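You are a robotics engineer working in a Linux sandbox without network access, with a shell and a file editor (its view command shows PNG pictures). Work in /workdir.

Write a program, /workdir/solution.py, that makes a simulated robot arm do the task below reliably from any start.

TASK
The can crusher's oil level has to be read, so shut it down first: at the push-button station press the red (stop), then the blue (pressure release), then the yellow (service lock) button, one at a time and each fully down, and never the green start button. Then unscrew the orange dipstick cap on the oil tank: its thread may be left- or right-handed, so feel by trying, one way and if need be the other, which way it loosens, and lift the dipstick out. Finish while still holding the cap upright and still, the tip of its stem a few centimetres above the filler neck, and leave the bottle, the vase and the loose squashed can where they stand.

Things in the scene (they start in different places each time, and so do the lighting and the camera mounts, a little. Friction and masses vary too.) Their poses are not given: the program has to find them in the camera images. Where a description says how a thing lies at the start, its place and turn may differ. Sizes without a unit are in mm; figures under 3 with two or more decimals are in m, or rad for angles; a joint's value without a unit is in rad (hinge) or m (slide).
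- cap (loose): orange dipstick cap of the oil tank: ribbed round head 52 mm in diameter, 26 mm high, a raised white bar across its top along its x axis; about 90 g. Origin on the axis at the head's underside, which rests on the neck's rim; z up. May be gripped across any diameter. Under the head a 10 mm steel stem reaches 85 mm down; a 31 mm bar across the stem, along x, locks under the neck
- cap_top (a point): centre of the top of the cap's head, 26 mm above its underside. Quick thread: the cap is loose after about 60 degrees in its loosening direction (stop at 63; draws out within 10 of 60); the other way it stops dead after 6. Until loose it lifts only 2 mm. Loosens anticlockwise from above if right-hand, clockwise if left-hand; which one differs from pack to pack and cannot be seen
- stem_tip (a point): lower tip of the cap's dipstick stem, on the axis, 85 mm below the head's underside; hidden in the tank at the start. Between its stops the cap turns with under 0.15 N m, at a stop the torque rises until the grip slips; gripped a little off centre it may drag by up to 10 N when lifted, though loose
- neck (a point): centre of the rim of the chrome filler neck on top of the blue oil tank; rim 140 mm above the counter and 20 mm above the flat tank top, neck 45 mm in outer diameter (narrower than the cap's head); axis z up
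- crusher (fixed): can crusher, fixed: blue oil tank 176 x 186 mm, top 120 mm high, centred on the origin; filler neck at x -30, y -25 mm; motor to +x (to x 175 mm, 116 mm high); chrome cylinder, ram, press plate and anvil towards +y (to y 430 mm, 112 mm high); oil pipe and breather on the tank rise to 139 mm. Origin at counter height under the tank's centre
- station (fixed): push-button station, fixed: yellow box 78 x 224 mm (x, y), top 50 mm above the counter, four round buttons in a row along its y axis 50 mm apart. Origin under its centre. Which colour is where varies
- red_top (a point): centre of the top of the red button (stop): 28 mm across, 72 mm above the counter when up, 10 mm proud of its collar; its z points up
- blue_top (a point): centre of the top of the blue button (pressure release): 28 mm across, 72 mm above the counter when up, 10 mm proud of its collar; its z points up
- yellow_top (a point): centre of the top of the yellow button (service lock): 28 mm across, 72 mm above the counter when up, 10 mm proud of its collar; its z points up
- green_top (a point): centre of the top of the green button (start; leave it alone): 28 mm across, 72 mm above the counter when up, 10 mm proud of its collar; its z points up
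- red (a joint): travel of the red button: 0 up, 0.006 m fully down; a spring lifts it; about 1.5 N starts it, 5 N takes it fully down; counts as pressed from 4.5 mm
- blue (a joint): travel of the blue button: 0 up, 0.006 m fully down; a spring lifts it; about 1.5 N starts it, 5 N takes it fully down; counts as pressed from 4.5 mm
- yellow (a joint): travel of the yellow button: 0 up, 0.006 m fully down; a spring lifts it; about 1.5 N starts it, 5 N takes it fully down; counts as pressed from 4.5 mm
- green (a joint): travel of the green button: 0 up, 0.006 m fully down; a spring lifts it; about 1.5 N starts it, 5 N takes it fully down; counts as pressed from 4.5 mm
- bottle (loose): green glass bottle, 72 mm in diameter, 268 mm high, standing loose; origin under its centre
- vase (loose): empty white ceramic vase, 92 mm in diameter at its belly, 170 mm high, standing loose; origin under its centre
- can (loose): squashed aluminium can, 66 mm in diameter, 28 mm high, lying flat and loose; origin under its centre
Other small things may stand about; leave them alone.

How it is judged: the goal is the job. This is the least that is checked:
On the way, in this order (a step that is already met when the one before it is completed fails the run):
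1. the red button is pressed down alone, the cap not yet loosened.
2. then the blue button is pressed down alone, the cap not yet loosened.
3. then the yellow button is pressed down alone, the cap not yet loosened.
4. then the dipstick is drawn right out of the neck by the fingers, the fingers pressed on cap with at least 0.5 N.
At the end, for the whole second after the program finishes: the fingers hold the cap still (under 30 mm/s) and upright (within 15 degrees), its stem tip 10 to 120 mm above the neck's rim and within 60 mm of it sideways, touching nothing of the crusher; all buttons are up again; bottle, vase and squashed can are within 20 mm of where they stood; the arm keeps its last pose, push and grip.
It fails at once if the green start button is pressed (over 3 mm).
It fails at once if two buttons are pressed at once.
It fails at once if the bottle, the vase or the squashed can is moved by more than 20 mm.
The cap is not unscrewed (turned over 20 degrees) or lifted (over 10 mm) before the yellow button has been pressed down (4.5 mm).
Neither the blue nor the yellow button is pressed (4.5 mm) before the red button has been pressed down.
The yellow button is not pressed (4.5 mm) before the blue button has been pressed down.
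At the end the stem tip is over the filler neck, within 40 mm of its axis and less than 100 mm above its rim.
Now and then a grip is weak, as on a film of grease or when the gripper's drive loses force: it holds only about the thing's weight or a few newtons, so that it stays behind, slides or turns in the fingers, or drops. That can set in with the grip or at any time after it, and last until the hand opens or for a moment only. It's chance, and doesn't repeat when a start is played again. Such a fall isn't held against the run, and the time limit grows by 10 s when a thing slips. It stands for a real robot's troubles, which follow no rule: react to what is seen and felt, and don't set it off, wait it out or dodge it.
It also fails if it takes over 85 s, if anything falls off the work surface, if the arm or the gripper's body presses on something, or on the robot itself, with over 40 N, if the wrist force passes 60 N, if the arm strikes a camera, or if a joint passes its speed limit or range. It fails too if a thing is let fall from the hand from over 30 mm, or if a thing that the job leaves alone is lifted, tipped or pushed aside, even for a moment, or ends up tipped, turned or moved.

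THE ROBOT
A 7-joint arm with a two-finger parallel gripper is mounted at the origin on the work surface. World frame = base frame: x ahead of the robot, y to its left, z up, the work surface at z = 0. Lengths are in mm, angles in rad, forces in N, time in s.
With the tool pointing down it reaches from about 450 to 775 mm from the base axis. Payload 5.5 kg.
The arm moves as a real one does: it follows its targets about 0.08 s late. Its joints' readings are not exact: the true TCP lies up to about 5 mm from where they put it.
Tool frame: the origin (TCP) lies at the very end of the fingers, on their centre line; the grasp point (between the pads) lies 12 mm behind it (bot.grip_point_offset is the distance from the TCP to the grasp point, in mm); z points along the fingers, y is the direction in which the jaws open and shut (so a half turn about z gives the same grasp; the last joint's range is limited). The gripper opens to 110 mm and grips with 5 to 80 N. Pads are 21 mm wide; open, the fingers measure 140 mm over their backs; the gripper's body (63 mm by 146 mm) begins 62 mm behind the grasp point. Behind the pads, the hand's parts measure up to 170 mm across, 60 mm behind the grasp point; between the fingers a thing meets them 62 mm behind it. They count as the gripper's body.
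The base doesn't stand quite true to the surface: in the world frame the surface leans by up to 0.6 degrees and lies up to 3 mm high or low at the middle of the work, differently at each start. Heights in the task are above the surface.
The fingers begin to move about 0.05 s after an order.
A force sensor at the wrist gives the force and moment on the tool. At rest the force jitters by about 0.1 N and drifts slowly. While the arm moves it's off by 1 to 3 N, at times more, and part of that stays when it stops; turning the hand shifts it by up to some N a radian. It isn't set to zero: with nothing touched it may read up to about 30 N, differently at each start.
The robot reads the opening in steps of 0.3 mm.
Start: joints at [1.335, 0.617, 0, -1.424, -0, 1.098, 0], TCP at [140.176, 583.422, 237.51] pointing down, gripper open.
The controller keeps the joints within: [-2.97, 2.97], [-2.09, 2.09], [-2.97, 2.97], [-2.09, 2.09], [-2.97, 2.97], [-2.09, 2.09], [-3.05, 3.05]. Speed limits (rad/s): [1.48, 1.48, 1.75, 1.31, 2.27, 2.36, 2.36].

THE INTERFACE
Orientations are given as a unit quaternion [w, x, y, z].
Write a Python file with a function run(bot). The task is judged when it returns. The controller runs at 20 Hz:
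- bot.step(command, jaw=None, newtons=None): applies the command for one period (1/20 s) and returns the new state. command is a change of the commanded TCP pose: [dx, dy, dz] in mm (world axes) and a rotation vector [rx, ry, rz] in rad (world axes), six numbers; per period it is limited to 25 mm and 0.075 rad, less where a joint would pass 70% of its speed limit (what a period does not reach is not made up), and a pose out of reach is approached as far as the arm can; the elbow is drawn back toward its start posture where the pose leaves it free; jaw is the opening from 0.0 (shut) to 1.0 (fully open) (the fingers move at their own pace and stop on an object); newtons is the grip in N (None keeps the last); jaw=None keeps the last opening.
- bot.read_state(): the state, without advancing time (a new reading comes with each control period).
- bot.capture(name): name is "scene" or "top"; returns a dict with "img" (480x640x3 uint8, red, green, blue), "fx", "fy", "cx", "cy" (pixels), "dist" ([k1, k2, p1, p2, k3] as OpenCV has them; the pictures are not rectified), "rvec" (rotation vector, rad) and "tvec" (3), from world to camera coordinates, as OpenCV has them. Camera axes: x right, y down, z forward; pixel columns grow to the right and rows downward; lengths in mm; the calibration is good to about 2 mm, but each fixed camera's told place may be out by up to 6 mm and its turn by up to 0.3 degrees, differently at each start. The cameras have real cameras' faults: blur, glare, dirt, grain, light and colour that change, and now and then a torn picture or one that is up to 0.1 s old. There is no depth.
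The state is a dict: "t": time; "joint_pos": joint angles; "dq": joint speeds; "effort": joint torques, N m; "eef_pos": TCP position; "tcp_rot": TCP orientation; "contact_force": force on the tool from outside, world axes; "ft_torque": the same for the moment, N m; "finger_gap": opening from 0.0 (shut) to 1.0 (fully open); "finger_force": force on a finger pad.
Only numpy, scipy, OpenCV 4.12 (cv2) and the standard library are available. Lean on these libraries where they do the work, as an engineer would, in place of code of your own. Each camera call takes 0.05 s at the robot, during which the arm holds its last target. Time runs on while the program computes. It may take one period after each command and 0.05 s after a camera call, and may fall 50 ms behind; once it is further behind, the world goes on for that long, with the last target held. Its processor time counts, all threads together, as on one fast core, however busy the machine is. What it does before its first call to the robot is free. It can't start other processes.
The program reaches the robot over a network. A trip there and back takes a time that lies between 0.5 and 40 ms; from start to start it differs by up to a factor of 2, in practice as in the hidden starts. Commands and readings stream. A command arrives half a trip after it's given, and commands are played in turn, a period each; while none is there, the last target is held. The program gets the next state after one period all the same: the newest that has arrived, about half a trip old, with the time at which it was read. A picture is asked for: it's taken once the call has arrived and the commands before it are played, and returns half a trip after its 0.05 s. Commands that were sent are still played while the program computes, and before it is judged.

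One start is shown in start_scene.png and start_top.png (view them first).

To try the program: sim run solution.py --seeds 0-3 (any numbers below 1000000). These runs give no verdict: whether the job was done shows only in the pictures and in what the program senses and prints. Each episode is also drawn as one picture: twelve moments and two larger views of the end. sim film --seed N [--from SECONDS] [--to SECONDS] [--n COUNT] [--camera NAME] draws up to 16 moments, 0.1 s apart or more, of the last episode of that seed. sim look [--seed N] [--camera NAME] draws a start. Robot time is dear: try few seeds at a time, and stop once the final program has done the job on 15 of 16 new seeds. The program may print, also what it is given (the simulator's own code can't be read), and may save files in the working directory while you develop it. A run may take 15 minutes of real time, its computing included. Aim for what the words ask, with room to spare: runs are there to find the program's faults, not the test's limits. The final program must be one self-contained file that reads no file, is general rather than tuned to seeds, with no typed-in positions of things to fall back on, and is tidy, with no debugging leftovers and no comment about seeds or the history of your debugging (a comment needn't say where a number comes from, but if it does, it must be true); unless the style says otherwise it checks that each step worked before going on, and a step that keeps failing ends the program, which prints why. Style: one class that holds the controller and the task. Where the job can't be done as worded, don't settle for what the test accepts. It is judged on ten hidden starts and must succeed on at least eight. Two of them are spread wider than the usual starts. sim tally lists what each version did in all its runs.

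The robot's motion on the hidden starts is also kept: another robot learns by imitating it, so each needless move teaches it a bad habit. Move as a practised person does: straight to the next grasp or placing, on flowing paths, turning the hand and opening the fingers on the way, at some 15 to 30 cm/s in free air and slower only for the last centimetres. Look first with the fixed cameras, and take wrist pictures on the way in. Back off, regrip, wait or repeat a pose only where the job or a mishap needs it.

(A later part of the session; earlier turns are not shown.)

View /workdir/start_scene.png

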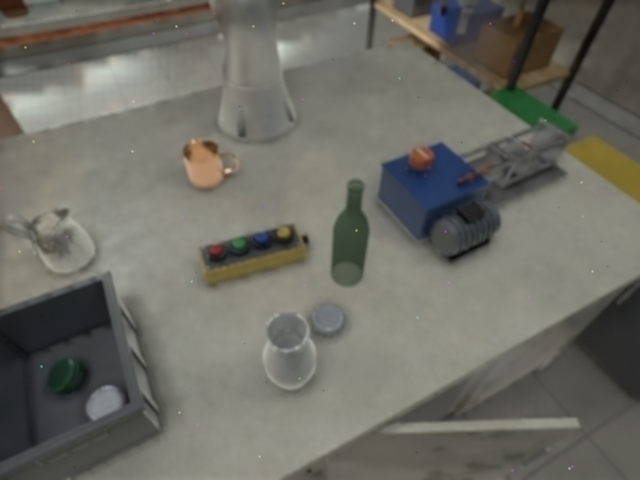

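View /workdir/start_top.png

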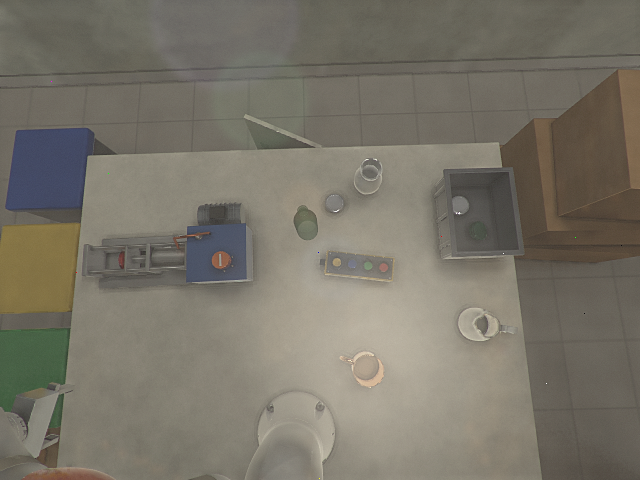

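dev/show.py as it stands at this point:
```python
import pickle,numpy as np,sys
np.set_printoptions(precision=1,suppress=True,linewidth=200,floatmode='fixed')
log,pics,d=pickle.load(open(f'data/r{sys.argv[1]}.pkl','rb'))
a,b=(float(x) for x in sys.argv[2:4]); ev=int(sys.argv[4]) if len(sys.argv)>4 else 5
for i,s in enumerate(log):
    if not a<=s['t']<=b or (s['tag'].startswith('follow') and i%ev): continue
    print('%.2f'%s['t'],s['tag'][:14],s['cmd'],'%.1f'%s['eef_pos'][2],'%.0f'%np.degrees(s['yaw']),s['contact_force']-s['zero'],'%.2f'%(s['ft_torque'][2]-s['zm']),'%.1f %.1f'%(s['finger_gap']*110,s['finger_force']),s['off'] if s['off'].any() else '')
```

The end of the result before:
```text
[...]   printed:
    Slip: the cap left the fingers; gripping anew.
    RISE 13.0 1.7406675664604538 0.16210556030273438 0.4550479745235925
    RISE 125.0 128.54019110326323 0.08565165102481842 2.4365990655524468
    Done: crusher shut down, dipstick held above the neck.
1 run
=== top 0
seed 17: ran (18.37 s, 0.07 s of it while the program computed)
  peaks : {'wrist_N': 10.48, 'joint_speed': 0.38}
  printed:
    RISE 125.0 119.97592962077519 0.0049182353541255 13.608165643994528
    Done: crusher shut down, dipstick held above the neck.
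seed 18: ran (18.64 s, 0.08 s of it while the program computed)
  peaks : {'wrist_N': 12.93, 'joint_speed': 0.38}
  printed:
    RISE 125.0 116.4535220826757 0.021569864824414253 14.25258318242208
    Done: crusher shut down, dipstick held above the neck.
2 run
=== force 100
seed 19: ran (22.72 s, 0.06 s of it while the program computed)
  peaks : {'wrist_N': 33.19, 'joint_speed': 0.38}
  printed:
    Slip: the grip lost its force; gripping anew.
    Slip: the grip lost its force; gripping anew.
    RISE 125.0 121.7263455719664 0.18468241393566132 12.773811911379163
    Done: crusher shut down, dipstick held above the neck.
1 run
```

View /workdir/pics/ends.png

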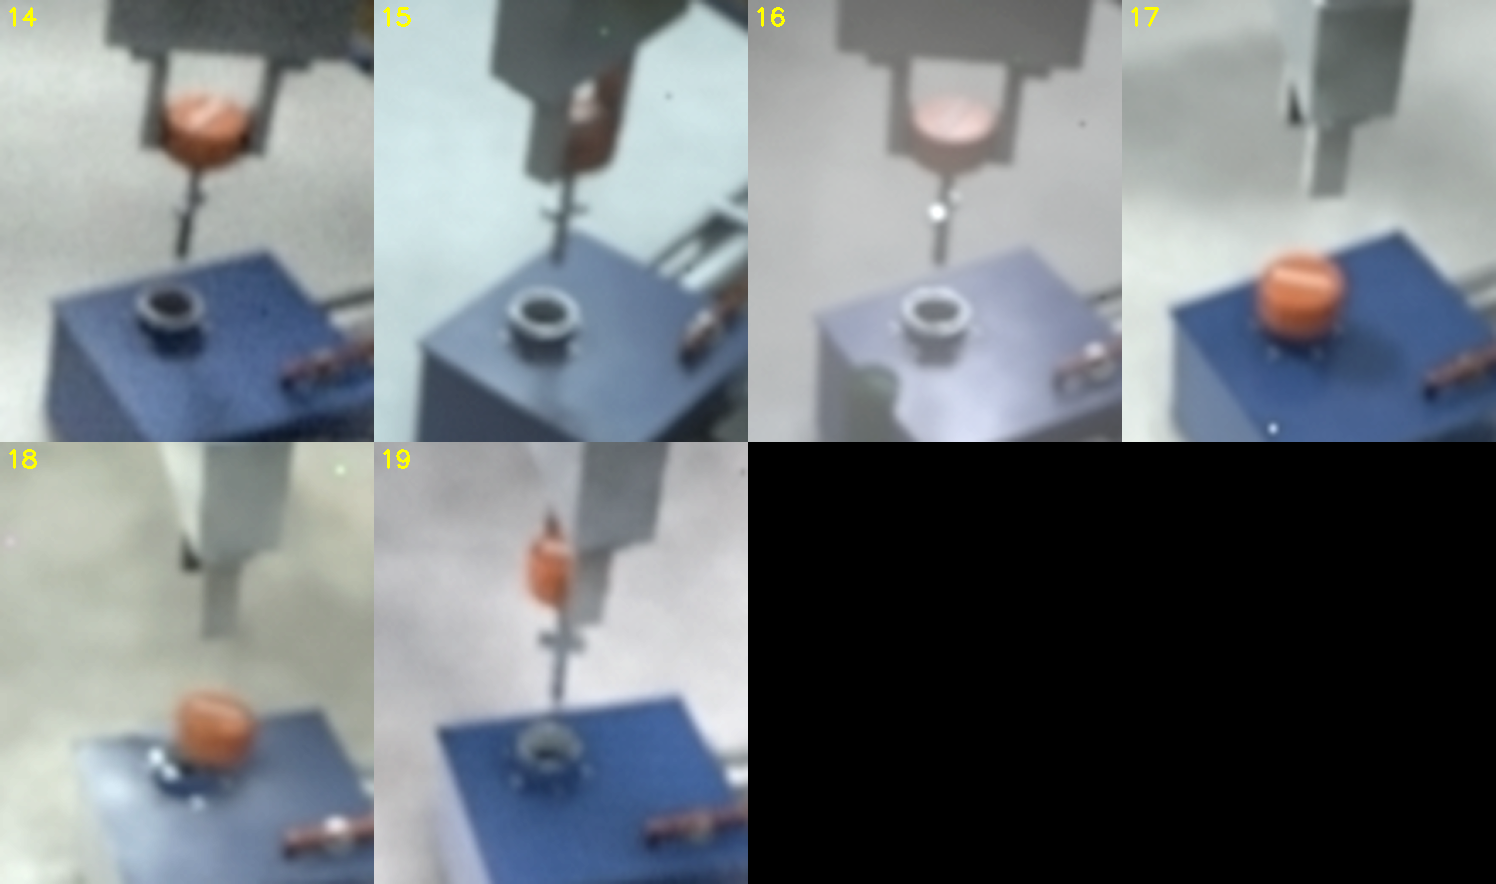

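```bash
cd /workdir; python3 dev/show.py 15 13 25 8 | awk 'NR%2'; echo; python3 dev/show.py 19 14.5 21 4
```

```text
13.03 step<turn_by [511.4 151.1 137.3] 137.3 110 [-0.1  0.4  0.9] -0.03 59.8 0.0 
13.12 step<turn_by [511.4 151.1 137.3] 137.3 112 [-0.6  0.2  0.4] -0.03 60.1 0.0 
13.22 step<turn_by [511.4 151.1 137.3] 137.3 114 [0.4 0.3 1.3] -0.03 60.1 0.0 
13.32 step<turn_by [511.4 151.1 137.3] 137.3 115 [ 0.1 -0.1  0.4] -0.02 60.1 0.0 
13.43 step<turn_by [511.4 151.1 137.3] 137.3 117 [0.1 0.1 0.3] -0.03 60.1 0.0 
13.53 step<turn_by [511.4 151.1 137.3] 137.3 119 [-0.1  0.5 -0.4] -0.05 60.1 0.0 
13.62 step<turn_by [511.4 151.1 137.3] 137.3 121 [0.2 0.2 0.9] -0.06 60.1 0.0 
13.72 step<turn_by [511.4 151.1 137.3] 137.3 126 [ 0.8  0.5 -0.7] -0.04 60.1 0.0 
13.82 step<turn_by [511.4 151.1 137.3] 137.3 131 [0.9 0.1 0.7] -0.05 60.1 0.0 
13.93 step<turn_by [511.4 151.1 137.3] 137.3 137 [-0.3  1.4  1.0] -0.07 60.1 0.0 
14.03 step<turn_by [511.4 151.1 137.3] 137.3 143 [-0.3  1.0  0.0] -0.06 60.1 0.0 [-0.0 -0.0]
14.12 step<turn_by [511.4 151.1 137.3] 137.3 149 [ 0.3  0.6 -0.3] -0.05 60.1 0.0 [-0.0 -0.0]
14.22 step<turn_by [511.4 151.1 137.3] 137.3 154 [0.0 0.0 0.7] -0.08 60.1 0.0 [-0.0 -0.0]
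14.32 step<turn_by [511.4 151.1 137.3] 137.3 160 [ 1.2 -0.0  0.3] -0.06 60.1 0.0 [-0.0 -0.0]
14.43 step<turn_by [511.4 151.1 137.3] 137.3 164 [0.3 0.7 0.7] -0.05 60.1 0.0 [-0.0  0.0]
14.53 step<turn_by [511.4 151.1 137.3] 137.3 167 [-0.3  0.5  0.7] -0.06 60.1 0.0 [-0.0  0.0]
14.62 step<turn_by [511.4 151.1 137.3] 137.3 169 [-0.2  0.9  0.1] -0.07 60.1 0.0 [-0.0  0.0]
14.72 step<turn_by [511.4 151.1 137.3] 137.3 170 [ 0.1 -0.0  0.6] -0.08 60.1 0.0 [-0.0  0.0]
14.82 step<turn_by [511.4 151.1 137.3] 137.3 172 [-0.0  0.5  0.9] -0.05 60.1 0.0 [-0.0  0.0]
14.93 step<turn_by [511.4 151.1 137.3] 137.3 174 [0.4 0.0 0.1] -0.08 60.1 0.0 [-0.0  0.0]
15.03 step<turn_by [511.4 151.1 137.3] 137.3 176 [0.0 0.8 1.0] -0.08 60.1 0.0 [-0.0  0.0]
15.12 step<turn_by [511.4 151.1 137.3] 137.3 177 [0.9 0.6 0.5] -0.08 60.1 0.0 [-0.0  0.0]
15.22 step<turn_by [511.4 151.1 137.3] 137.3 179 [-0.0  0.4  0.3] -0.08 60.1 0.0 [-0.0 -0.0]
15.32 step<turn_by [511.4 151.1 137.3] 137.3 181 [ 0.1 -0.1  0.6] -0.09 60.1 0.0 [-0.0 -0.0]
15.43 step<turn_by [511.4 151.1 137.3] 137.3 182 [0.0 0.1 1.2] -0.06 60.1 0.0 [-0.0 -0.0]
15.53 step<turn_by [511.4 151.1 137.3] 137.3 184 [-0.3  0.5  0.4] -0.06 60.1 0.0 [-0.0 -0.0]
15.62 step<turn_by [511.4 151.1 137.3] 137.3 186 [-0.2  0.7  0.3] -0.08 60.1 0.0 [-0.0 -0.0]
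15.72 step<turn_by [511.4 151.1 137.3] 137.3 188 [0.2 0.4 0.1] -0.07 60.1 0.0 [-0.0 -0.0]
15.82 step<turn_by [511.4 151.1 137.3] 137.3 189 [0.1 1.0 0.3] -0.08 60.1 0.0 [-0.0 -0.0]
15.93 step<start_ove [511.4 151.1 137.3] 137.3 190 [0.0 0.4 0.3] -0.07 60.1 0.0 [-0.0 -0.0]
16.02 step<start_ove [511.4 151.1 137.3] 137.3 190 [-0.3  0.3  0.5] -0.07 83.0 0.0 [-0.0 -0.0]
16.12 step<start_ove [511.4 151.1 137.3] 137.3 190 [-0.2  0.5  0.4] -0.10 91.0 0.0 [-0.0 -0.0]
16.23 step<follow [511.4 151.1 137.3] 137.3 190 [0.0 0.5 0.1] -0.07 91.9 0.0 [-0.0 -0.0]
16.32 step<follow [511.4 151.1 137.3] 137.3 188 [0.5 1.2 0.0] -0.06 91.9 0.0 [-0.0 -0.0]
16.43 step<follow [511.4 151.1 137.3] 137.3 185 [0.1 0.7 0.1] -0.06 91.9 0.0 [-0.0 -0.0]
16.52 step<follow [511.4 151.1 137.3] 137.3 180 [-0.7  1.2 -0.0] -0.07 91.9 0.0 [-0.0 -0.0]
16.62 step<follow [511.4 151.1 137.3] 137.3 174 [0.1 0.2 0.3] -0.06 91.9 0.0 [-0.0 -0.0]
16.73 step<follow [511.4 151.1 137.3] 137.2 167 [0.5 0.8 0.3] -0.06 91.9 0.0 [-0.0 -0.0]
16.82 step<follow [511.4 151.1 137.3] 137.2 160 [-0.2  0.0  0.9] -0.06 91.9 0.0 [-0.0 -0.0]
16.93 step<follow [511.4 151.1 137.3] 137.3 152 [-0.6 -0.1 -0.2] -0.08 91.9 0.0 [-0.0 -0.0]
17.02 step<follow [511.4 151.1 137.3] 137.3 143 [0.3 0.4 1.4] -0.06 91.9 0.0 [-0.0 -0.0]
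17.12 step<follow [511.4 151.1 137.3] 137.3 135 [0.7 0.9 0.1] -0.05 91.9 0.0 [-0.0 -0.0]
17.23 step<follow [511.4 151.1 137.3] 137.3 128 [-0.8  0.4 -0.2] -0.05 91.9 0.0 [-0.0 -0.0]
17.32 step<follow [511.4 151.1 137.3] 137.3 121 [-1.0 -0.6  0.5] -0.05 91.9 0.0 [-0.0 -0.0]
17.43 step<follow [511.4 151.1 137.3] 137.3 115 [-1.0  0.2 -0.3] -0.05 91.9 0.0 [-0.0 -0.0]
17.52 step<follow [511.4 151.1 137.3] 137.3 111 [ 0.2 -0.2 -0.4] -0.02 91.9 0.0 [-0.0 -0.0]
17.62 step<follow [511.4 151.1 137.3] 137.3 108 [-0.0  0.2  0.4] -0.02 91.9 0.0 [-0.0 -0.0]
17.73 step<follow [511.4 151.1 137.3] 137.3 107 [-0.1  0.2  0.4] -0.01 91.9 0.0 [-0.0 -0.0]
17.82 step<follow [511.4 151.1 137.3] 137.3 107 [0.1 0.0 0.5] -0.03 91.9 0.0 [-0.0 -0.0]
17.93 step<follow [511.4 151.1 137.3] 137.3 107 [0.1 0.1 0.4] -0.02 91.9 0.0 [-0.0 -0.0]
18.02 step<tare [511.4 151.1 137.3] 137.3 107 [0.2 0.5 0.4] -0.03 91.9 0.0 [-0.0 -0.0]
18.12 step<tare [511.4 151.1 137.3] 137.3 107 [0.3 0.1 0.3] -0.04 91.9 0.0 [-0.0 -0.0]
18.23 step<grip_cap [511.4 151.1 137.3] 137.3 107 [-0.2 -0.4  0.0] 0.01 83.0 0.0 
18.32 step<grip_cap [511.4 151.1 137.3] 137.3 107 [ 1.1 -1.1 -0.2] 0.01 51.8 5.0 
18.43 step<grip_cap [511.4 151.1 137.3] 137.3 107 [ 0.3 -0.3 -0.5] 0.00 51.5 20.0 
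18.52 step<turn_by [511.4 151.1 137.3] 137.3 107 [ 0.8 -0.3 -0.8] -0.02 51.5 20.0 
18.62 step<turn_by [511.4 151.1 137.3] 137.2 109 [ 0.0  0.5 -1.0] -0.01 51.5 20.0 
18.73 step<turn_by [511.4 151.1 137.3] 137.2 112 [ 0.2  0.3 -1.3] 0.01 51.5 20.0 
18.82 step<turn_by [511.4 151.1 137.3] 137.2 115 [-0.3  0.1 -1.3] 0.00 51.5 20.0 
18.93 step<turn_by [511.4 151.1 137.3] 137.2 117 [-1.1  0.9 -1.6] -0.02 51.5 20.0 [ 0.0 -0.0]
19.02 step<turn_by [511.4 151.1 137.3] 137.2 120 [-0.5  0.0 -1.8] -0.02 51.5 20.0 [ 0.0 -0.0]
19.12 step<turn_by [511.4 151.1 137.3] 137.2 123 [-0.8  0.5 -1.8] -0.02 51.5 20.0 [ 0.0 -0.0]
19.23 step<turn_by [511.4 151.1 137.2] 137.2 126 [-0.8 -0.6 -1.6] -0.02 51.5 20.0 [ 0.0 -0.0]
19.32 step<turn_by [511.4 151.1 137.2] 137.2 129 [-0.5  0.6 -1.3] -0.02 51.5 20.0 [ 0.0 -0.0]
19.43 step<turn_by [511.4 151.1 137.2] 137.2 132 [-0.2  0.1 -1.2] -0.05 51.5 20.0 [ 0.0 -0.0]
19.52 step<turn_by [511.4 151.1 137.2] 137.2 135 [ 0.3  0.6 -1.8] -0.01 51.5 20.0 [ 0.0 -0.0]
19.62 step<turn_by [511.4 151.1 137.2] 137.2 137 [-0.1  0.2 -1.1] -0.01 51.5 20.0 [ 0.0 -0.0]
19.73 step<turn_by [511.4 151.1 137.2] 137.2 140 [-0.2  0.5 -1.5] -0.03 51.5 20.0 [ 0.0 -0.0]
19.82 step<turn_by [511.4 151.1 137.2] 137.2 143 [-0.8  0.2 -0.7] -0.04 51.5 20.0 [ 0.0 -0.0]
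19.93 step<turn_by [511.4 151.1 137.2] 137.2 146 [-0.6  0.1 -1.0] -0.03 51.5 20.0 [ 0.0 -0.0]
20.02 step<turn_by [511.4 151.1 137.2] 137.2 149 [-0.2 -0.2 -0.9] -0.02 51.5 20.0 [ 0.0 -0.0]
20.12 step<turn_by [511.4 151.1 137.2] 137.2 152 [-0.2  0.3 -1.1] -0.04 51.5 20.0 [ 0.0 -0.0]
20.23 step<turn_by [511.4 151.1 137.2] 137.2 155 [-0.2  0.1 -1.5] -0.05 51.5 20.0 [ 0.0 -0.0]
20.32 step<turn_by [511.4 151.1 137.2] 137.2 158 [-0.0  1.1 -0.8] -0.04 51.5 20.0 [ 0.0 -0.0]
20.43 step<turn_by [511.4 151.1 137.2] 137.2 160 [-0.4  0.6 -1.5] -0.03 51.5 20.0 [ 0.0 -0.0]
20.52 step<turn_by [511.4 151.1 137.2] 137.2 163 [ 2.0  0.2 -1.0] -0.06 51.5 20.0 [ 0.0 -0.0]
20.62 step<turn_by [511.5 151.1 137.2] 137.3 166 [ 2.9 -0.3 -0.3] -0.06 51.5 13.8 [0.0 0.2]
20.73 step<turn_by [511.5 151.1 137.2] 137.3 169 [ 2.2 -0.0 -0.2] -0.04 51.5 9.8 [-0.0  0.3]
20.82 step<turn_by [511.6 151.1 137.2] 137.3 172 [2.4 0.1 0.1] -0.08 51.5 9.7 [-0.0  0.4]
20.93 step<turn_by [511.7 151.1 137.2] 137.3 175 [ 1.9  0.0 -0.1] -0.06 51.5 9.7 [-0.1  0.6]
21.02 step<turn_by [511.8 151.1 137.2] 137.3 178 [ 1.7  1.0 -0.2] -0.07 51.5 9.7 [-0.1  0.7]
21.12 step<turn_by [511.8 151.1 137.2] 137.3 180 [ 1.1 -0.3 -0.6] -0.07 51.5 9.7 [-0.1  0.7]
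21.23 step<turn_by [511.9 151.1 137.2] 137.3 183 [ 1.6  0.2 -0.7] -0.06 51.5 9.7 [-0.2  0.7]
21.32 step<turn_by [511.9 151.1 137.2] 137.3 186 [ 0.9 -0.2  0.1] -0.09 51.5 9.7 [-0.2  0.7]
21.43 step<turn_by [512.0 151.2 137.2] 137.2 189 [ 1.1  1.2 -0.5] -0.06 51.5 9.7 [-0.2  0.7]
21.52 step<start_ove [512.0 151.2 137.2] 137.2 190 [-0.5  0.4  0.1] -0.03 60.6 0.0 [-0.2  0.7]
21.62 step<start_ove [512.0 151.2 137.2] 137.2 190 [-0.2  0.1  0.0] -0.05 86.9 0.0 [-0.2  0.7]
21.73 step<follow [511.9 151.2 137.2] 137.2 190 [-0.1  0.4  0.0] -0.03 91.3 0.0 [-0.2  0.7]
21.82 step<follow [511.9 151.2 137.2] 137.2 190 [-0.5  0.5 -0.0] -0.04 91.9 0.0 [-0.2  0.7]
21.93 step<follow [511.9 151.2 137.2] 137.2 187 [-0.0  0.7 -0.1] -0.03 91.9 0.0 [-0.2  0.7]
22.02 step<follow [511.9 151.3 137.2] 137.2 183 [-0.6 -0.0  0.0] -0.06 91.9 0.0 [-0.2  0.7]
22.12 step<follow [511.9 151.3 137.2] 137.2 178 [-0.0 -0.4 -0.7] -0.03 91.9 0.0 [-0.2  0.7]
22.23 step<follow [511.9 151.3 137.2] 137.2 171 [-0.7 -0.3 -0.7] -0.02 91.9 0.0 [-0.2  0.7]
22.32 step<follow [511.9 151.3 137.2] 137.2 164 [0.6 0.8 0.6] -0.03 91.9 0.0 [-0.2  0.7]
22.43 step<follow [511.9 151.4 137.2] 137.2 156 [ 1.2 -0.9  0.1] -0.04 91.9 0.0 [-0.2  0.7]
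22.52 step<follow [511.9 151.5 137.2] 137.2 148 [ 1.3 -0.8  0.6] -0.04 91.9 0.0 [-0.2  0.7]
22.62 step<follow [511.8 151.5 137.2] 137.2 139 [ 0.4 -1.4  0.2] -0.02 91.9 0.0 [-0.2  0.7]
22.73 step<follow [511.8 151.6 137.2] 137.2 132 [-0.1  0.7 -1.4] -0.02 91.9 0.0 [-0.2  0.7]
22.82 step<follow [511.8 151.7 137.3] 137.2 124 [0.9 0.7 0.4] -0.02 91.9 0.0 [-0.2  0.7]
22.93 step<follow [511.8 151.7 137.3] 137.2 118 [0.2 0.3 0.9] 0.00 91.9 0.0 [-0.2  0.7]
23.02 step<follow [511.8 151.7 137.3] 137.2 113 [-0.5  1.5  0.2] -0.01 91.9 0.0 [-0.2  0.7]
23.12 step<follow [511.8 151.8 137.3] 137.3 110 [0.0 0.1 0.0] 0.01 91.9 0.0 [-0.2  0.7]
23.23 step<follow [511.7 151.8 137.3] 137.3 108 [-0.1  0.2 -0.5] 0.00 91.9 0.0 [-0.2  0.7]
23.32 step<follow [511.7 151.8 137.3] 137.3 107 [-0.4  0.2  0.0] 0.00 91.9 0.0 [-0.2  0.7]
23.43 step<follow [511.7 151.9 137.3] 137.3 107 [-0.3  0.1 -0.1] 0.01 91.9 0.0 [-0.2  0.7]
23.52 step<follow [511.7 151.9 137.3] 137.3 107 [-0.2  0.3 -0.2] -0.01 91.9 0.0 [-0.2  0.7]
23.62 step<tare [511.7 151.9 137.3] 137.3 107 [-0.3 -0.1 -0.1] -0.01 91.9 0.0 [-0.2  0.7]
23.73 step<grip_cap [511.7 151.9 137.3] 137.3 107 [ 0.3 -0.0 -0.1] -0.01 91.9 0.0 
23.82 step<grip_cap [511.7 151.9 137.3] 137.3 107 [ 0.2  0.2 -0.2] -0.01 66.1 0.0 
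23.93 step<grip_cap [511.7 151.7 137.3] 137.3 107 [ 2.4 -9.7  2.9] -0.02 51.8 5.0 
24.02 step<grip_cap [511.8 151.4 137.3] 137.3 107 [ 1.4 -4.8  1.4] -0.03 51.8 5.0 
24.12 step<grip_cap [511.8 151.2 137.3] 137.3 107 [ 1.4 -2.9  0.9] -0.02 51.5 20.0 
24.23 step<turn_by [511.8 151.1 137.3] 137.4 108 [ 1.9 -2.4  0.9] -0.06 51.5 20.0 [0.2 0.1]
24.32 step<turn_by [511.9 151.1 137.3] 137.3 110 [ 1.1 -1.2 -0.2] -0.61 51.5 20.0 [0.3 0.2]
24.43 step<turn_by [511.9 151.1 137.3] 137.3 110 [0.5 0.6 0.5] -0.31 51.5 20.0 [0.3 0.1]
24.52 step<draw_out [511.9 151.1 137.8] 137.4 107 [ 1.5 -0.3 -1.5] -0.01 51.5 20.0 [0.3 0.1]
24.62 step<draw_out [511.9 151.1 138.8] 138.1 107 [ 0.9 -0.9 -2.0] -0.02 51.5 20.0 [0.3 0.1]
24.73 step<draw_out [511.9 151.1 139.8] 139.1 107 [ 0.6 -0.7 -1.5] 0.00 51.5 20.0 [0.3 0.1]
24.82 step<draw_out [511.9 151.1 140.8] 140.1 107 [ 0.5 -1.0 -2.0] -0.01 51.5 20.0 [0.3 0.1]
24.93 step<draw_out [511.9 151.1 141.8] 141.1 107 [ 0.7 -0.8 -1.6] -0.02 51.5 20.0 [0.3 0.1]

14.52 step<turn_by [508.8  73.1 138.7] 138.7 115 [-0.5  0.1  0.4] -0.00 51.5 20.0 
14.57 step<turn_by [508.8  73.1 138.7] 138.7 116 [-0.4  0.2 -0.5] -0.01 51.5 20.0 
14.62 step<turn_by [508.8  73.1 138.7] 138.7 118 [-0.3  0.3  0.2] 0.01 51.5 20.0 
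14.67 step<turn_by [508.8  73.1 138.7] 138.7 119 [-0.0 -0.0  0.2] 0.03 51.5 20.0 
14.72 step<turn_by [508.8  73.1 138.7] 138.7 121 [-0.8  0.4  0.1] 0.02 51.5 20.0 
14.77 step<turn_by [508.8  73.1 138.7] 138.7 122 [-0.2 -0.0  0.7] -0.01 51.5 20.0 
14.82 step<turn_by [508.8  73.1 138.7] 138.7 123 [-0.5 -0.2  0.7] 0.01 51.5 20.0 
14.87 step<turn_by [508.8  73.1 138.7] 138.7 125 [-0.6  0.3  0.5] 0.02 51.5 20.0 
14.92 step<turn_by [508.8  73.1 138.7] 138.7 126 [-0.0 -0.1  1.0] 0.01 51.5 20.0 
14.97 step<turn_by [508.8  73.1 138.7] 138.7 128 [-0.3  0.4  0.8] 0.01 51.5 20.0 
15.02 step<turn_by [508.8  73.1 138.7] 138.7 129 [-0.4  0.4  0.7] 0.02 51.5 20.0 
15.07 step<turn_by [508.8  73.1 138.7] 138.7 131 [-0.3 -0.0  1.0] 0.02 51.5 20.0 
15.12 step<turn_by [508.8  73.1 138.7] 138.7 132 [0.5 0.3 0.3] 0.01 51.5 20.0 
15.17 step<turn_by [508.8  73.1 138.7] 138.7 133 [-0.3  0.2  0.4] 0.01 51.5 20.0 
15.22 step<turn_by [508.8  73.1 138.7] 138.7 135 [-1.1  0.5  0.7] 0.03 51.5 20.0 
15.27 step<turn_by [508.8  73.1 138.7] 138.7 136 [-0.8 -0.1  0.7] 0.03 51.5 20.0 [ 0.0 -0.0]
15.32 step<turn_by [508.8  73.1 138.7] 138.7 138 [-0.5 -0.9  0.5] 0.02 51.5 20.0 [ 0.0 -0.0]
15.37 step<turn_by [508.8  73.1 138.7] 138.7 139 [-0.5 -0.3  0.6] 0.03 51.5 20.0 [ 0.0 -0.0]
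15.42 step<turn_by [508.8  73.1 138.7] 138.7 141 [-0.1 -0.1  0.1] 0.05 51.5 20.0 [ 0.0 -0.0]
15.47 step<turn_by [508.8  73.1 138.7] 138.7 142 [-0.7 -0.1  0.3] 0.03 51.5 20.0 [ 0.0 -0.0]
15.52 step<turn_by [508.8  73.1 138.7] 138.7 144 [0.3 0.4 0.4] 0.05 51.5 20.0 [ 0.0 -0.0]
15.57 step<turn_by [508.8  73.1 138.7] 138.7 145 [-0.1  0.3  0.7] 0.03 51.5 20.0 [ 0.0 -0.0]
15.62 step<turn_by [508.8  73.1 138.7] 138.7 146 [ 0.2 -0.0  0.5] 0.04 51.5 20.0 [ 0.0 -0.0]
15.67 step<turn_by [508.8  73.1 138.7] 138.7 148 [-0.4  0.6  1.2] 0.05 51.5 20.0 [ 0.0 -0.0]
15.72 step<turn_by [508.8  73.1 138.7] 138.7 149 [-0.0  0.1  0.9] 0.04 51.5 20.0 [ 0.0 -0.0]
15.77 step<turn_by [508.8  73.1 138.7] 138.7 151 [ 0.8 -0.7  0.7] 0.03 51.5 20.0 [ 0.0 -0.0]
15.82 step<turn_by [508.8  73.1 138.7] 138.7 152 [ 0.3 -0.5  1.4] 0.07 51.5 20.0 [ 0.0 -0.0]
15.87 step<turn_by [508.8  73.1 138.7] 138.7 154 [-0.6  0.0  1.0] 0.06 51.5 20.0 [ 0.0 -0.0]
15.92 step<turn_by [508.8  73.1 138.7] 138.7 155 [-0.4 -0.4  1.0] 0.03 51.5 20.0 [ 0.0 -0.0]
15.97 step<turn_by [508.8  73.1 138.7] 138.7 156 [ 0.2 -1.4  0.3] 0.03 51.5 20.0 [ 0.0 -0.0]
16.02 step<turn_by [508.8  73.1 138.7] 138.7 158 [ 2.8 -1.4 -1.7] 0.05 51.5 20.0 [ 0.0 -0.0]
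16.07 step<turn_by [508.9  73.1 138.7] 138.7 159 [ 3.8 -1.7 -1.5] 0.03 51.5 20.0 [0.0 0.1]
16.12 step<turn_by [508.9  73.1 138.7] 138.7 161 [ 3.8 -1.9 -1.6] -0.09 51.5 20.0 [0.1 0.2]
16.17 step<turn_by [509.0  73.1 138.7] 138.7 162 [ 3.2 -1.4 -1.7] -0.57 51.5 20.0 [0.1 0.4]
16.22 step<turn_by [509.1  73.1 138.7] 138.7 164 [ 1.9 -0.8 -0.8] -0.83 51.5 20.0 [0.1 0.3]
16.27 step<turn_by [509.1  73.1 138.7] 138.7 162 [ 2.0 -0.6 -0.4] -0.29 51.5 20.0 [0.1 0.2]
16.32 step<turn_by [509.1  73.1 138.7] 138.7 160 [ 2.0 -1.6 -0.3] -0.04 51.5 20.0 [0.1 0.2]
16.37 step<draw_out [509.1  73.0 139.2] 138.7 158 [ 1.1 -1.6 -1.4] 0.01 51.5 20.0 [0.1 0.2]
16.42 step<draw_out [509.1  73.0 139.7] 139.0 158 [ 1.0 -1.6 -1.2] 0.05 51.5 20.0 [0.1 0.2]
16.47 step<draw_out [509.1  73.0 140.2] 139.5 158 [ 1.6 -1.3 -1.1] 0.06 51.5 20.0 [0.1 0.2]
16.52 step<draw_out [509.1  73.0 140.7] 140.0 158 [ 1.5 -1.4 -1.2] 0.04 51.5 20.0 [0.1 0.2]
16.57 step<draw_out [509.1  73.0 141.2] 140.5 158 [ 1.1 -1.3 -1.1] 0.05 51.5 20.0 [0.1 0.2]
16.62 step<draw_out [509.1  73.0 141.7] 141.0 158 [ 1.3 -1.1 -1.6] 0.04 51.5 20.0 [0.1 0.2]
16.67 step<draw_out [509.1  73.0 142.2] 141.5 158 [ 0.9 -0.9 -1.1] 0.07 51.5 20.0 [0.1 0.2]
16.72 step<draw_out [509.1  73.0 142.7] 142.0 158 [ 1.3 -1.2 -1.5] 0.05 51.5 20.0 [0.1 0.2]
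16.77 step<draw_out [509.1  73.0 143.2] 142.5 158 [ 1.0 -1.1 -1.3] 0.06 51.5 20.0 [0.1 0.2]
16.82 step<draw_out [509.1  73.0 144.9] 143.0 158 [ 0.7 -1.3 -2.4] 0.05 51.5 20.0 [0.1 0.2]
16.87 step<draw_out [509.1  73.0 147.8] 144.3 158 [ 0.4 -1.3 -3.2] 0.06 51.5 20.0 [0.1 0.2]
16.92 step<draw_out [509.1  73.0 151.9] 146.8 158 [ 0.8 -1.0 -2.9] 0.04 51.5 20.0 [0.1 0.2]
16.97 step<draw_out [509.1  73.0 157.2] 150.4 158 [-1.4 -0.2 -2.9] 0.06 51.5 20.0 [0.1 0.2]
17.02 step<draw_out [509.1  73.0 163.7] 155.2 158 [-0.6 -0.2 -3.1] 0.07 51.5 20.0 [0.1 0.2]
17.07 step<draw_out [509.1  73.0 171.4] 161.3 158 [-0.2 -0.1 -3.1] 0.07 51.5 20.0 [0.1 0.2]
17.12 step<draw_out [509.1  73.0 179.4] 168.5 158 [-1.1 -1.0 -1.6] 0.08 51.5 20.0 [0.1 0.2]
17.17 step<draw_out [509.1  73.0 187.4] 176.3 158 [ 0.6 -0.0 -1.1] 0.07 51.5 20.0 [0.1 0.2]
17.22 step<draw_out [509.1  73.0 195.4] 184.3 158 [-0.5  0.2 -0.7] 0.07 51.5 20.0 [0.1 0.2]
17.27 step<draw_out [509.1  73.0 203.4] 192.3 158 [ 0.6 -0.7 -0.5] 0.05 51.5 20.0 [0.1 0.2]
17.32 step<draw_out [509.1  73.0 211.4] 200.3 158 [-0.7 -0.9 -2.5] 0.06 51.5 20.0 [0.1 0.2]
17.37 step<draw_out [509.1  73.0 219.4] 208.3 158 [-0.8  0.2 -2.3] 0.06 51.5 20.0 [0.1 0.2]
17.42 step<draw_out [509.1  73.0 227.4] 216.3 158 [-1.7 -0.2 -1.8] 0.05 51.5 20.0 [0.1 0.2]
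17.47 step<draw_out [509.1  73.0 235.4] 224.3 158 [-0.5 -0.6 -1.3] 0.05 51.5 20.0 [0.1 0.2]
17.52 step<draw_out [509.1  73.0 242.9] 232.3 158 [-0.4 -1.3 -1.5] 0.06 51.5 20.0 [0.1 0.2]
17.57 step<draw_out [509.1  73.0 249.3] 240.0 158 [-0.7 -0.7 -0.7] 0.06 51.8 5.0 [0.1 0.2]
17.62 step<put_down [509.1  73.0 247.3] 246.3 158 [ 0.1 -0.7  4.9] 0.07 51.8 5.0 [0.1 0.2]
17.67 step<put_down [509.1  73.0 243.3] 247.7 158 [ 0.5 -0.3  3.0] 0.07 51.8 5.0 [0.1 0.2]
17.72 step<put_down [509.1  73.0 237.3] 244.8 158 [-0.2 -0.4  1.1] 0.07 51.8 5.0 [0.1 0.2]
17.77 step<put_down [509.1  73.0 231.3] 239.7 158 [-0.4  0.2 -0.7] 0.07 51.8 5.0 [0.1 0.2]
17.82 step<put_down [509.1  73.0 225.3] 233.6 158 [ 0.7 -0.0 -1.0] 0.05 51.8 5.0 [0.1 0.2]
17.87 step<put_down [509.1  73.0 219.3] 227.6 158 [-0.6  0.4 -1.8] 0.06 51.8 5.0 [0.1 0.2]
17.92 step<put_down [509.1  73.0 213.3] 221.6 158 [-0.9  0.5 -0.7] 0.07 51.8 5.0 [0.1 0.2]
17.97 step<put_down [509.1  73.0 207.3] 215.6 158 [ 0.0 -0.4  0.3] 0.07 51.8 5.0 [0.1 0.2]
18.02 step<put_down [509.1  73.0 201.3] 209.6 158 [ 0.5  0.3 -0.1] 0.07 51.8 5.0 [0.1 0.2]
18.07 step<put_down [509.1  73.0 195.3] 203.6 158 [ 0.6 -0.1 -1.4] 0.08 51.8 5.0 [0.1 0.2]
18.12 step<put_down [509.1  73.0 189.3] 197.6 158 [ 0.4 -0.8 -1.6] 0.05 51.8 5.0 [0.1 0.2]
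18.17 step<put_down [509.1  73.0 183.3] 191.6 158 [ 0.6 -0.1 -1.9] 0.06 51.8 5.0 [0.1 0.2]
18.22 step<put_down [509.1  73.0 177.3] 185.6 158 [-0.2 -0.4 -0.9] 0.05 51.8 5.0 [0.1 0.2]
18.27 step<put_down [509.1  73.0 171.3] 179.6 158 [-0.3 -0.7 -1.4] 0.08 51.8 5.0 [0.1 0.2]
18.32 step<put_down [509.1  73.0 165.6] 173.6 158 [-0.4 -0.3 -0.6] 0.07 51.8 5.0 [0.1 0.2]
18.37 step<put_down [509.1  73.0 160.4] 167.8 158 [ 0.5 -0.7 -1.5] 0.05 51.8 5.0 [0.1 0.2]
18.42 step<put_down [509.1  73.0 155.8] 162.4 158 [ 0.7 -0.5 -1.3] 0.07 51.8 5.0 [0.1 0.2]
18.47 step<put_down [509.1  73.0 151.6] 157.6 158 [ 0.6  0.5 -2.0] 0.06 51.8 5.0 [0.1 0.2]
18.52 step<put_down [509.1  73.0 148.0] 153.2 158 [-0.7 -2.1  6.1] 0.06 51.8 5.0 [0.1 0.2]
18.57 step<put_down [509.1  73.0 145.0] 149.4 158 [ 1.5 -1.9 -1.3] 0.03 51.8 5.0 [0.1 0.2]
18.62 step<put_down [509.1  72.9 142.5] 146.2 158 [ 2.1 -2.6 -1.2] 0.05 51.8 5.0 [0.1 0.2]
18.67 step<put_down [509.2  72.9 140.5] 143.5 158 [-0.7  0.8 10.5] 0.07 51.8 5.0 [0.1 0.2]
18.72 step<put_down [509.2  72.9 139.2] 141.5 158 [-2.1  0.3  9.8] 0.07 51.8 5.0 [0.1 0.2]
18.77 step<put_down [509.1  72.9 138.7] 140.0 158 [-1.6  0.5  9.6] 0.07 51.8 5.0 [0.1 0.2]
18.82 step<start_ove [509.1  72.9 138.7] 139.5 158 [-10.5  -0.5  42.4] 0.08 51.5 20.0 [0.1 0.2]
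18.87 step<start_ove [509.1  72.9 138.7] 139.0 158 [-0.8  0.1 -0.9] 0.08 60.6 0.0 [0.1 0.2]
18.92 step<start_ove [509.1  72.9 138.7] 138.7 158 [-0.2  0.3 -0.1] 0.06 77.2 0.0 [0.1 0.2]
18.97 step<start_ove [509.1  72.9 138.7] 138.7 158 [-0.5  0.1 -0.1] 0.07 86.9 0.0 [0.1 0.2]
19.02 step<start_ove [509.1  72.9 138.7] 138.7 158 [0.1 0.1 0.2] 0.07 90.2 0.0 [0.1 0.2]
19.07 step<follow [509.2  73.2 138.7] 138.7 158 [ 0.2 -0.5 -0.1] 0.06 91.3 0.0 [0.1 0.2]
19.12 step<tare [509.2  73.2 138.7] 138.7 158 [ 0.1  0.1 -0.0] 0.08 91.9 0.0 [0.1 0.2]
19.17 step<tare [509.2  73.2 138.7] 138.7 158 [-0.3  0.1 -0.4] 0.07 91.9 0.0 [0.1 0.2]
19.22 step<tare [509.2  73.2 138.7] 138.7 158 [ 0.1 -0.1 -0.2] 0.06 91.9 0.0 [0.1 0.2]
19.27 step<grip_cap [509.2  73.2 138.7] 138.7 158 [ 0.1 -0.1 -0.1] 0.02 91.9 0.0 
19.32 step<grip_cap [509.2  73.2 138.7] 138.7 158 [-0.1  0.0  0.1] -0.02 83.0 0.0 
19.37 step<grip_cap [509.2  73.2 138.7] 138.7 158 [-0.1 -0.1  0.3] -0.01 66.1 0.0 
19.42 step<grip_cap [509.2  73.2 138.7] 138.7 158 [ 0.0 -0.2  0.1] -0.00 51.8 5.0 
19.47 step<grip_cap [509.2  73.2 138.7] 138.7 158 [ 0.0 -0.1  0.2] -0.01 51.8 5.0 
19.52 step<grip_cap [509.2  73.2 138.7] 138.7 158 [-0.1 -0.2  0.5] 0.01 51.5 20.0 
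19.57 step<grip_cap [509.2  73.2 138.7] 138.7 158 [-0.4 -0.3  0.4] -0.00 51.5 20.0 
19.62 step<draw_out [509.2  73.2 139.2] 138.7 158 [-0.1  0.0 -0.6] -0.00 51.5 20.0 
19.67 step<draw_out [509.2  73.2 139.7] 139.0 158 [-0.4  0.0 -1.4] -0.01 51.5 20.0 
19.72 step<draw_out [509.2  73.2 140.2] 139.4 158 [ 0.3 -0.4 -0.8] -0.02 51.5 20.0 
19.77 step<draw_out [509.2  73.2 140.7] 140.0 158 [-0.2 -0.1 -0.5] -0.01 51.5 20.0 
19.82 step<draw_out [509.2  73.2 141.2] 140.5 158 [-0.2 -0.6 -0.6] -0.01 51.5 20.0 
19.87 step<draw_out [509.2  73.2 141.7] 141.0 158 [-0.3 -0.7 -0.6] 0.01 51.5 20.0 
19.92 step<draw_out [509.2  73.2 142.2] 141.5 158 [-0.0 -0.2 -0.3] 0.00 51.5 20.0 
19.97 step<draw_out [509.2  73.2 142.7] 142.0 158 [ 0.1 -0.2 -0.1] -0.00 51.5 20.0 
20.02 step<draw_out [509.2  73.2 143.2] 142.5 158 [-0.2 -0.3 -0.4] -0.00 51.5 20.0 
20.07 step<draw_out [509.2  73.2 144.9] 143.0 158 [-0.2 -0.1 -1.7] -0.01 51.5 20.0 
20.12 step<draw_out [509.2  73.2 147.8] 144.3 158 [ 0.1  0.2 -2.6] -0.01 51.5 20.0 
20.17 step<draw_out [509.2  73.2 151.9] 146.8 158 [ 0.5 -0.1 -2.0] -0.00 51.5 20.0 
20.22 step<draw_out [509.2  73.2 157.2] 150.4 158 [ 0.9 -0.0 -2.2] 0.01 51.5 20.0 
20.27 step<draw_out [509.2  73.2 163.7] 155.2 158 [ 0.6  0.1 -2.5] -0.01 51.5 20.0 
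20.32 step<draw_out [509.2  73.2 171.4] 161.3 158 [-0.6 -0.1 -1.7] -0.00 51.5 20.0 
20.37 step<draw_out [509.2  73.2 179.4] 168.5 158 [-0.0  1.2 -0.6] -0.00 51.5 20.0 
20.42 step<draw_out [509.2  73.2 187.4] 176.3 158 [-0.1  0.5  0.9] -0.01 51.5 20.0 
20.47 step<draw_out [509.2  73.2 195.4] 184.3 158 [-0.1  0.4 -0.1] -0.00 51.5 20.0 
20.52 step<draw_out [509.2  73.2 203.4] 192.3 158 [ 1.4  1.1 -1.2] 0.00 51.5 20.0 
20.57 step<draw_out [509.2  73.2 211.4] 200.3 158 [-0.3  1.1 -1.4] -0.04 51.5 20.0 
20.62 step<draw_out [509.2  73.2 219.4] 208.4 158 [-1.1  1.6 -1.0] -0.00 51.5 20.0 
20.67 step<draw_out [509.2  73.3 227.4] 216.4 158 [-1.3  0.3 -0.6] 0.01 51.5 20.0 
20.72 step<draw_out [509.2  73.3 235.4] 224.4 158 [-1.1 -0.7 -1.1] -0.01 51.5 20.0 
20.77 step<draw_out [509.2  73.3 242.9] 232.3 158 [-0.4 -0.1 -0.2] 0.00 51.5 20.0 
20.82 step<draw_out [509.2  73.3 249.3] 240.0 158 [-0.3  0.4  0.7] -0.01 51.5 20.0 
20.87 step<draw_out [509.2  73.3 254.7] 246.8 158 [-0.4  0.7  0.5] -0.01 51.5 20.0 
20.92 step<draw_out [509.2  73.3 258.9] 252.6 158 [ 0.0 -0.4  1.2] -0.01 51.5 20.0 
20.97 step<draw_out [509.2  73.3 262.0] 257.3 158 [ 0.1 -0.7  0.4] 0.01 51.5 20.0
```

```bash
cd /workdir; python3 dev/show.py 19 20.95 23 1; sim film --seed 18 --from 16.2 --to 18.6 --n 12
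```

```text
20.97 step<draw_out [509.2  73.3 262.0] 257.3 158 [ 0.1 -0.7  0.4] 0.01 51.5 20.0 
21.02 step<draw_out [509.2  73.3 263.7] 260.8 158 [-0.1 -0.7  0.9] -0.00 51.5 20.0 
21.07 step<settle [509.2  73.3 263.7] 262.9 158 [ 0.4 -0.1  1.2] -0.02 51.5 20.0 
21.12 step<settle [509.2  73.3 263.7] 263.7 158 [ 0.2 -0.2  0.1] -0.01 51.5 20.0 
21.17 step<settle [509.2  73.3 263.7] 263.7 158 [-0.1 -0.2 -0.7] -0.00 51.5 20.0 
21.37 step<draw_out [509.2  73.3 263.7] 263.6 158 [-0.0  0.0 -0.5] 0.01 51.5 20.0 
picture: /workdir/pics/part_0_18.png
```

```bash
cd /workdir; python3 dev/show.py 19 11.8 14.2 4
```

View /workdir/pics/film_37_18.png

```bash
cd /workdir; ls pics | grep _18
```

```text
11.82 step<follow [508.0  78.8 163.4] 168.2 99 [-1.9 -6.6  6.1] -0.11 91.9 0.0 
11.87 step<follow [508.0  78.8 160.0] 164.7 99 [-2.8 -6.6  5.6] -0.10 91.9 0.0 
11.92 step<follow [508.0  78.8 156.5] 161.2 99 [-2.5 -6.2  6.4] -0.10 91.9 0.0 
11.97 step<follow [508.0  78.8 153.0] 157.8 99 [-2.9 -6.9  6.5] -0.10 91.9 0.0 
12.02 step<follow [508.0  78.8 149.5] 154.3 99 [-2.8 -6.6  5.3] -0.10 91.9 0.0 
12.07 step<follow [508.0  78.8 146.0] 150.8 99 [-3.1 -5.8  5.7] -0.11 91.9 0.0 
12.12 step<follow [508.0  78.8 142.5] 147.3 99 [-2.4 -6.1  6.4] -0.10 91.9 0.0 
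12.17 step<follow [508.0  78.8 140.1] 143.9 99 [-2.4 -6.6  5.4] -0.11 91.9 0.0 
12.22 step<follow [508.0  78.8 138.7] 141.1 99 [-2.5 -6.8  5.1] -0.10 91.9 0.0 
12.27 step<tare [508.0  78.8 138.7] 139.3 99 [-2.5 -6.6  4.5] -0.09 91.9 0.0 
12.32 step<tare [508.0  78.8 138.7] 138.7 99 [-2.4 -6.2  5.9] -0.09 91.9 0.0 
12.37 step<tare [508.0  78.8 138.7] 138.6 99 [-2.4 -6.1  6.3] -0.10 91.9 0.0 
12.42 step<grip_cap [508.0  78.8 138.7] 138.6 99 [-0.2  0.1  0.4] -0.01 91.9 0.0 
12.47 step<grip_cap [508.0  78.8 138.7] 138.7 99 [-0.0  0.0  0.5] -0.00 83.0 0.0 
12.52 step<grip_cap [508.0  78.8 138.7] 138.7 99 [ 0.2 -0.0  0.8] -0.01 66.1 1.5 
12.57 step<grip_cap [508.0  78.8 138.7] 138.7 99 [  2.9 -10.0   3.0] 0.05 60.3 5.0 
12.62 step<grip_cap [508.2  77.1 138.7] 138.8 99 [ 2.4 -8.4  2.5] 0.02 59.8 5.0 
12.67 step<grip_cap [508.5  75.4 138.7] 138.8 99 [ 2.3 -9.5  2.6] 0.04 57.8 5.0 
12.72 step<grip_cap [508.7  74.1 138.7] 138.8 99 [  2.3 -10.1   2.4] 0.07 54.8 5.0 
12.77 step<grip_cap [508.8  73.3 138.7] 138.8 99 [  2.3 -10.6   2.3] 0.04 51.8 5.2 
12.82 step<grip_cap [508.8  73.1 138.7] 138.8 99 [0.1 0.2 1.8] -0.02 51.8 5.0 
12.87 step<grip_cap [508.8  73.1 138.7] 138.8 99 [0.1 0.3 1.8] -0.04 51.5 20.0 
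12.92 step<grip_cap [508.8  73.1 138.7] 138.8 99 [-0.1  0.4  2.0] -0.01 51.5 20.0 
12.97 step<turn_by [508.8  73.1 138.7] 138.8 99 [ 0.0  0.2 -0.3] -0.01 51.5 15.0 
13.02 step<turn_by [508.8  73.1 138.7] 138.7 99 [-0.3 -0.4  0.3] -0.02 51.8 3.7 
13.07 step<put_down [508.8  73.1 138.7] 138.7 100 [0.0 0.1 0.9] -0.01 51.5 10.0 
13.12 step<start_ove [508.8  73.1 138.7] 138.7 100 [-0.3  0.1  1.7] 0.00 51.5 20.0 
13.17 step<start_ove [508.8  73.1 138.7] 138.7 100 [0.0 0.0 0.1] -0.02 60.6 0.0 
13.22 step<start_ove [508.8  73.1 138.7] 138.7 100 [ 0.1 -0.2  0.5] -0.01 77.2 0.0 
13.27 step<start_ove [508.8  73.1 138.7] 138.7 100 [-0.0 -0.2  0.4] -0.02 86.9 0.0 
13.32 step<start_ove [508.8  73.1 138.7] 138.7 100 [-0.2  0.0  0.3] -0.01 90.2 0.0 
13.37 step<follow [508.8  73.1 138.7] 138.7 100 [-0.1  0.0  0.3] -0.01 91.3 0.0 
13.42 step<tare [508.8  73.1 138.7] 138.7 99 [-0.7 -0.0  0.8] -0.04 91.9 0.0 
13.47 step<tare [508.8  73.1 138.7] 138.7 99 [-0.0  0.0  0.5] -0.02 91.9 0.0 
13.52 step<tare [508.8  73.1 138.7] 138.7 99 [-0.1  0.0  0.1] -0.01 91.9 0.0 
13.57 step<grip_cap [508.8  73.1 138.7] 138.7 99 [ 0.1 -0.1 -0.4] 0.01 91.9 0.0 
13.62 step<grip_cap [508.8  73.1 138.7] 138.7 99 [ 0.2  0.1 -0.2] -0.01 83.0 0.0 
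13.67 step<grip_cap [508.8  73.1 138.7] 138.7 99 [ 0.0  0.1 -0.0] 0.00 66.1 0.0 
13.72 step<grip_cap [508.8  73.1 138.7] 138.7 99 [ 0.1 -0.1  0.0] 0.00 51.8 5.0 
13.77 step<grip_cap [508.8  73.1 138.7] 138.7 99 [-0.0  0.0  0.0] 0.00 51.8 5.0 
13.82 step<grip_cap [508.8  73.1 138.7] 138.7 99 [-0.1  0.1  0.0] 0.01 51.5 20.0 
13.87 step<grip_cap [508.8  73.1 138.7] 138.7 99 [-0.2 -0.1  0.1] 0.00 51.5 20.0 
13.92 step<turn_by [508.8  73.1 138.7] 138.7 99 [ 0.1  0.3 -0.2] 0.01 51.5 20.0 
13.97 step<turn_by [508.8  73.1 138.7] 138.7 99 [-0.0  0.2 -0.2] -0.01 51.5 20.0 
14.02 step<turn_by [508.8  73.1 138.7] 138.7 101 [-0.4 -0.1 -0.3] 0.01 51.5 20.0 
14.07 step<turn_by [508.8  73.1 138.7] 138.7 102 [ 0.5  0.4 -0.3] -0.00 51.5 20.0 
14.12 step<turn_by [508.8  73.1 138.7] 138.7 103 [-0.4  0.1  0.1] 0.00 51.5 20.0 
14.17 step<turn_by [508.8  73.1 138.7] 138.7 105 [ 0.0 -0.3 -0.3] 0.01 51.5 20.0
```

```text
The path /workdir/pics/film_37_18.png does not exist. Please provide a valid path.
```

```text
film_38_18.png
part_0_18.png
```

View /workdir/pics/film_38_18.png

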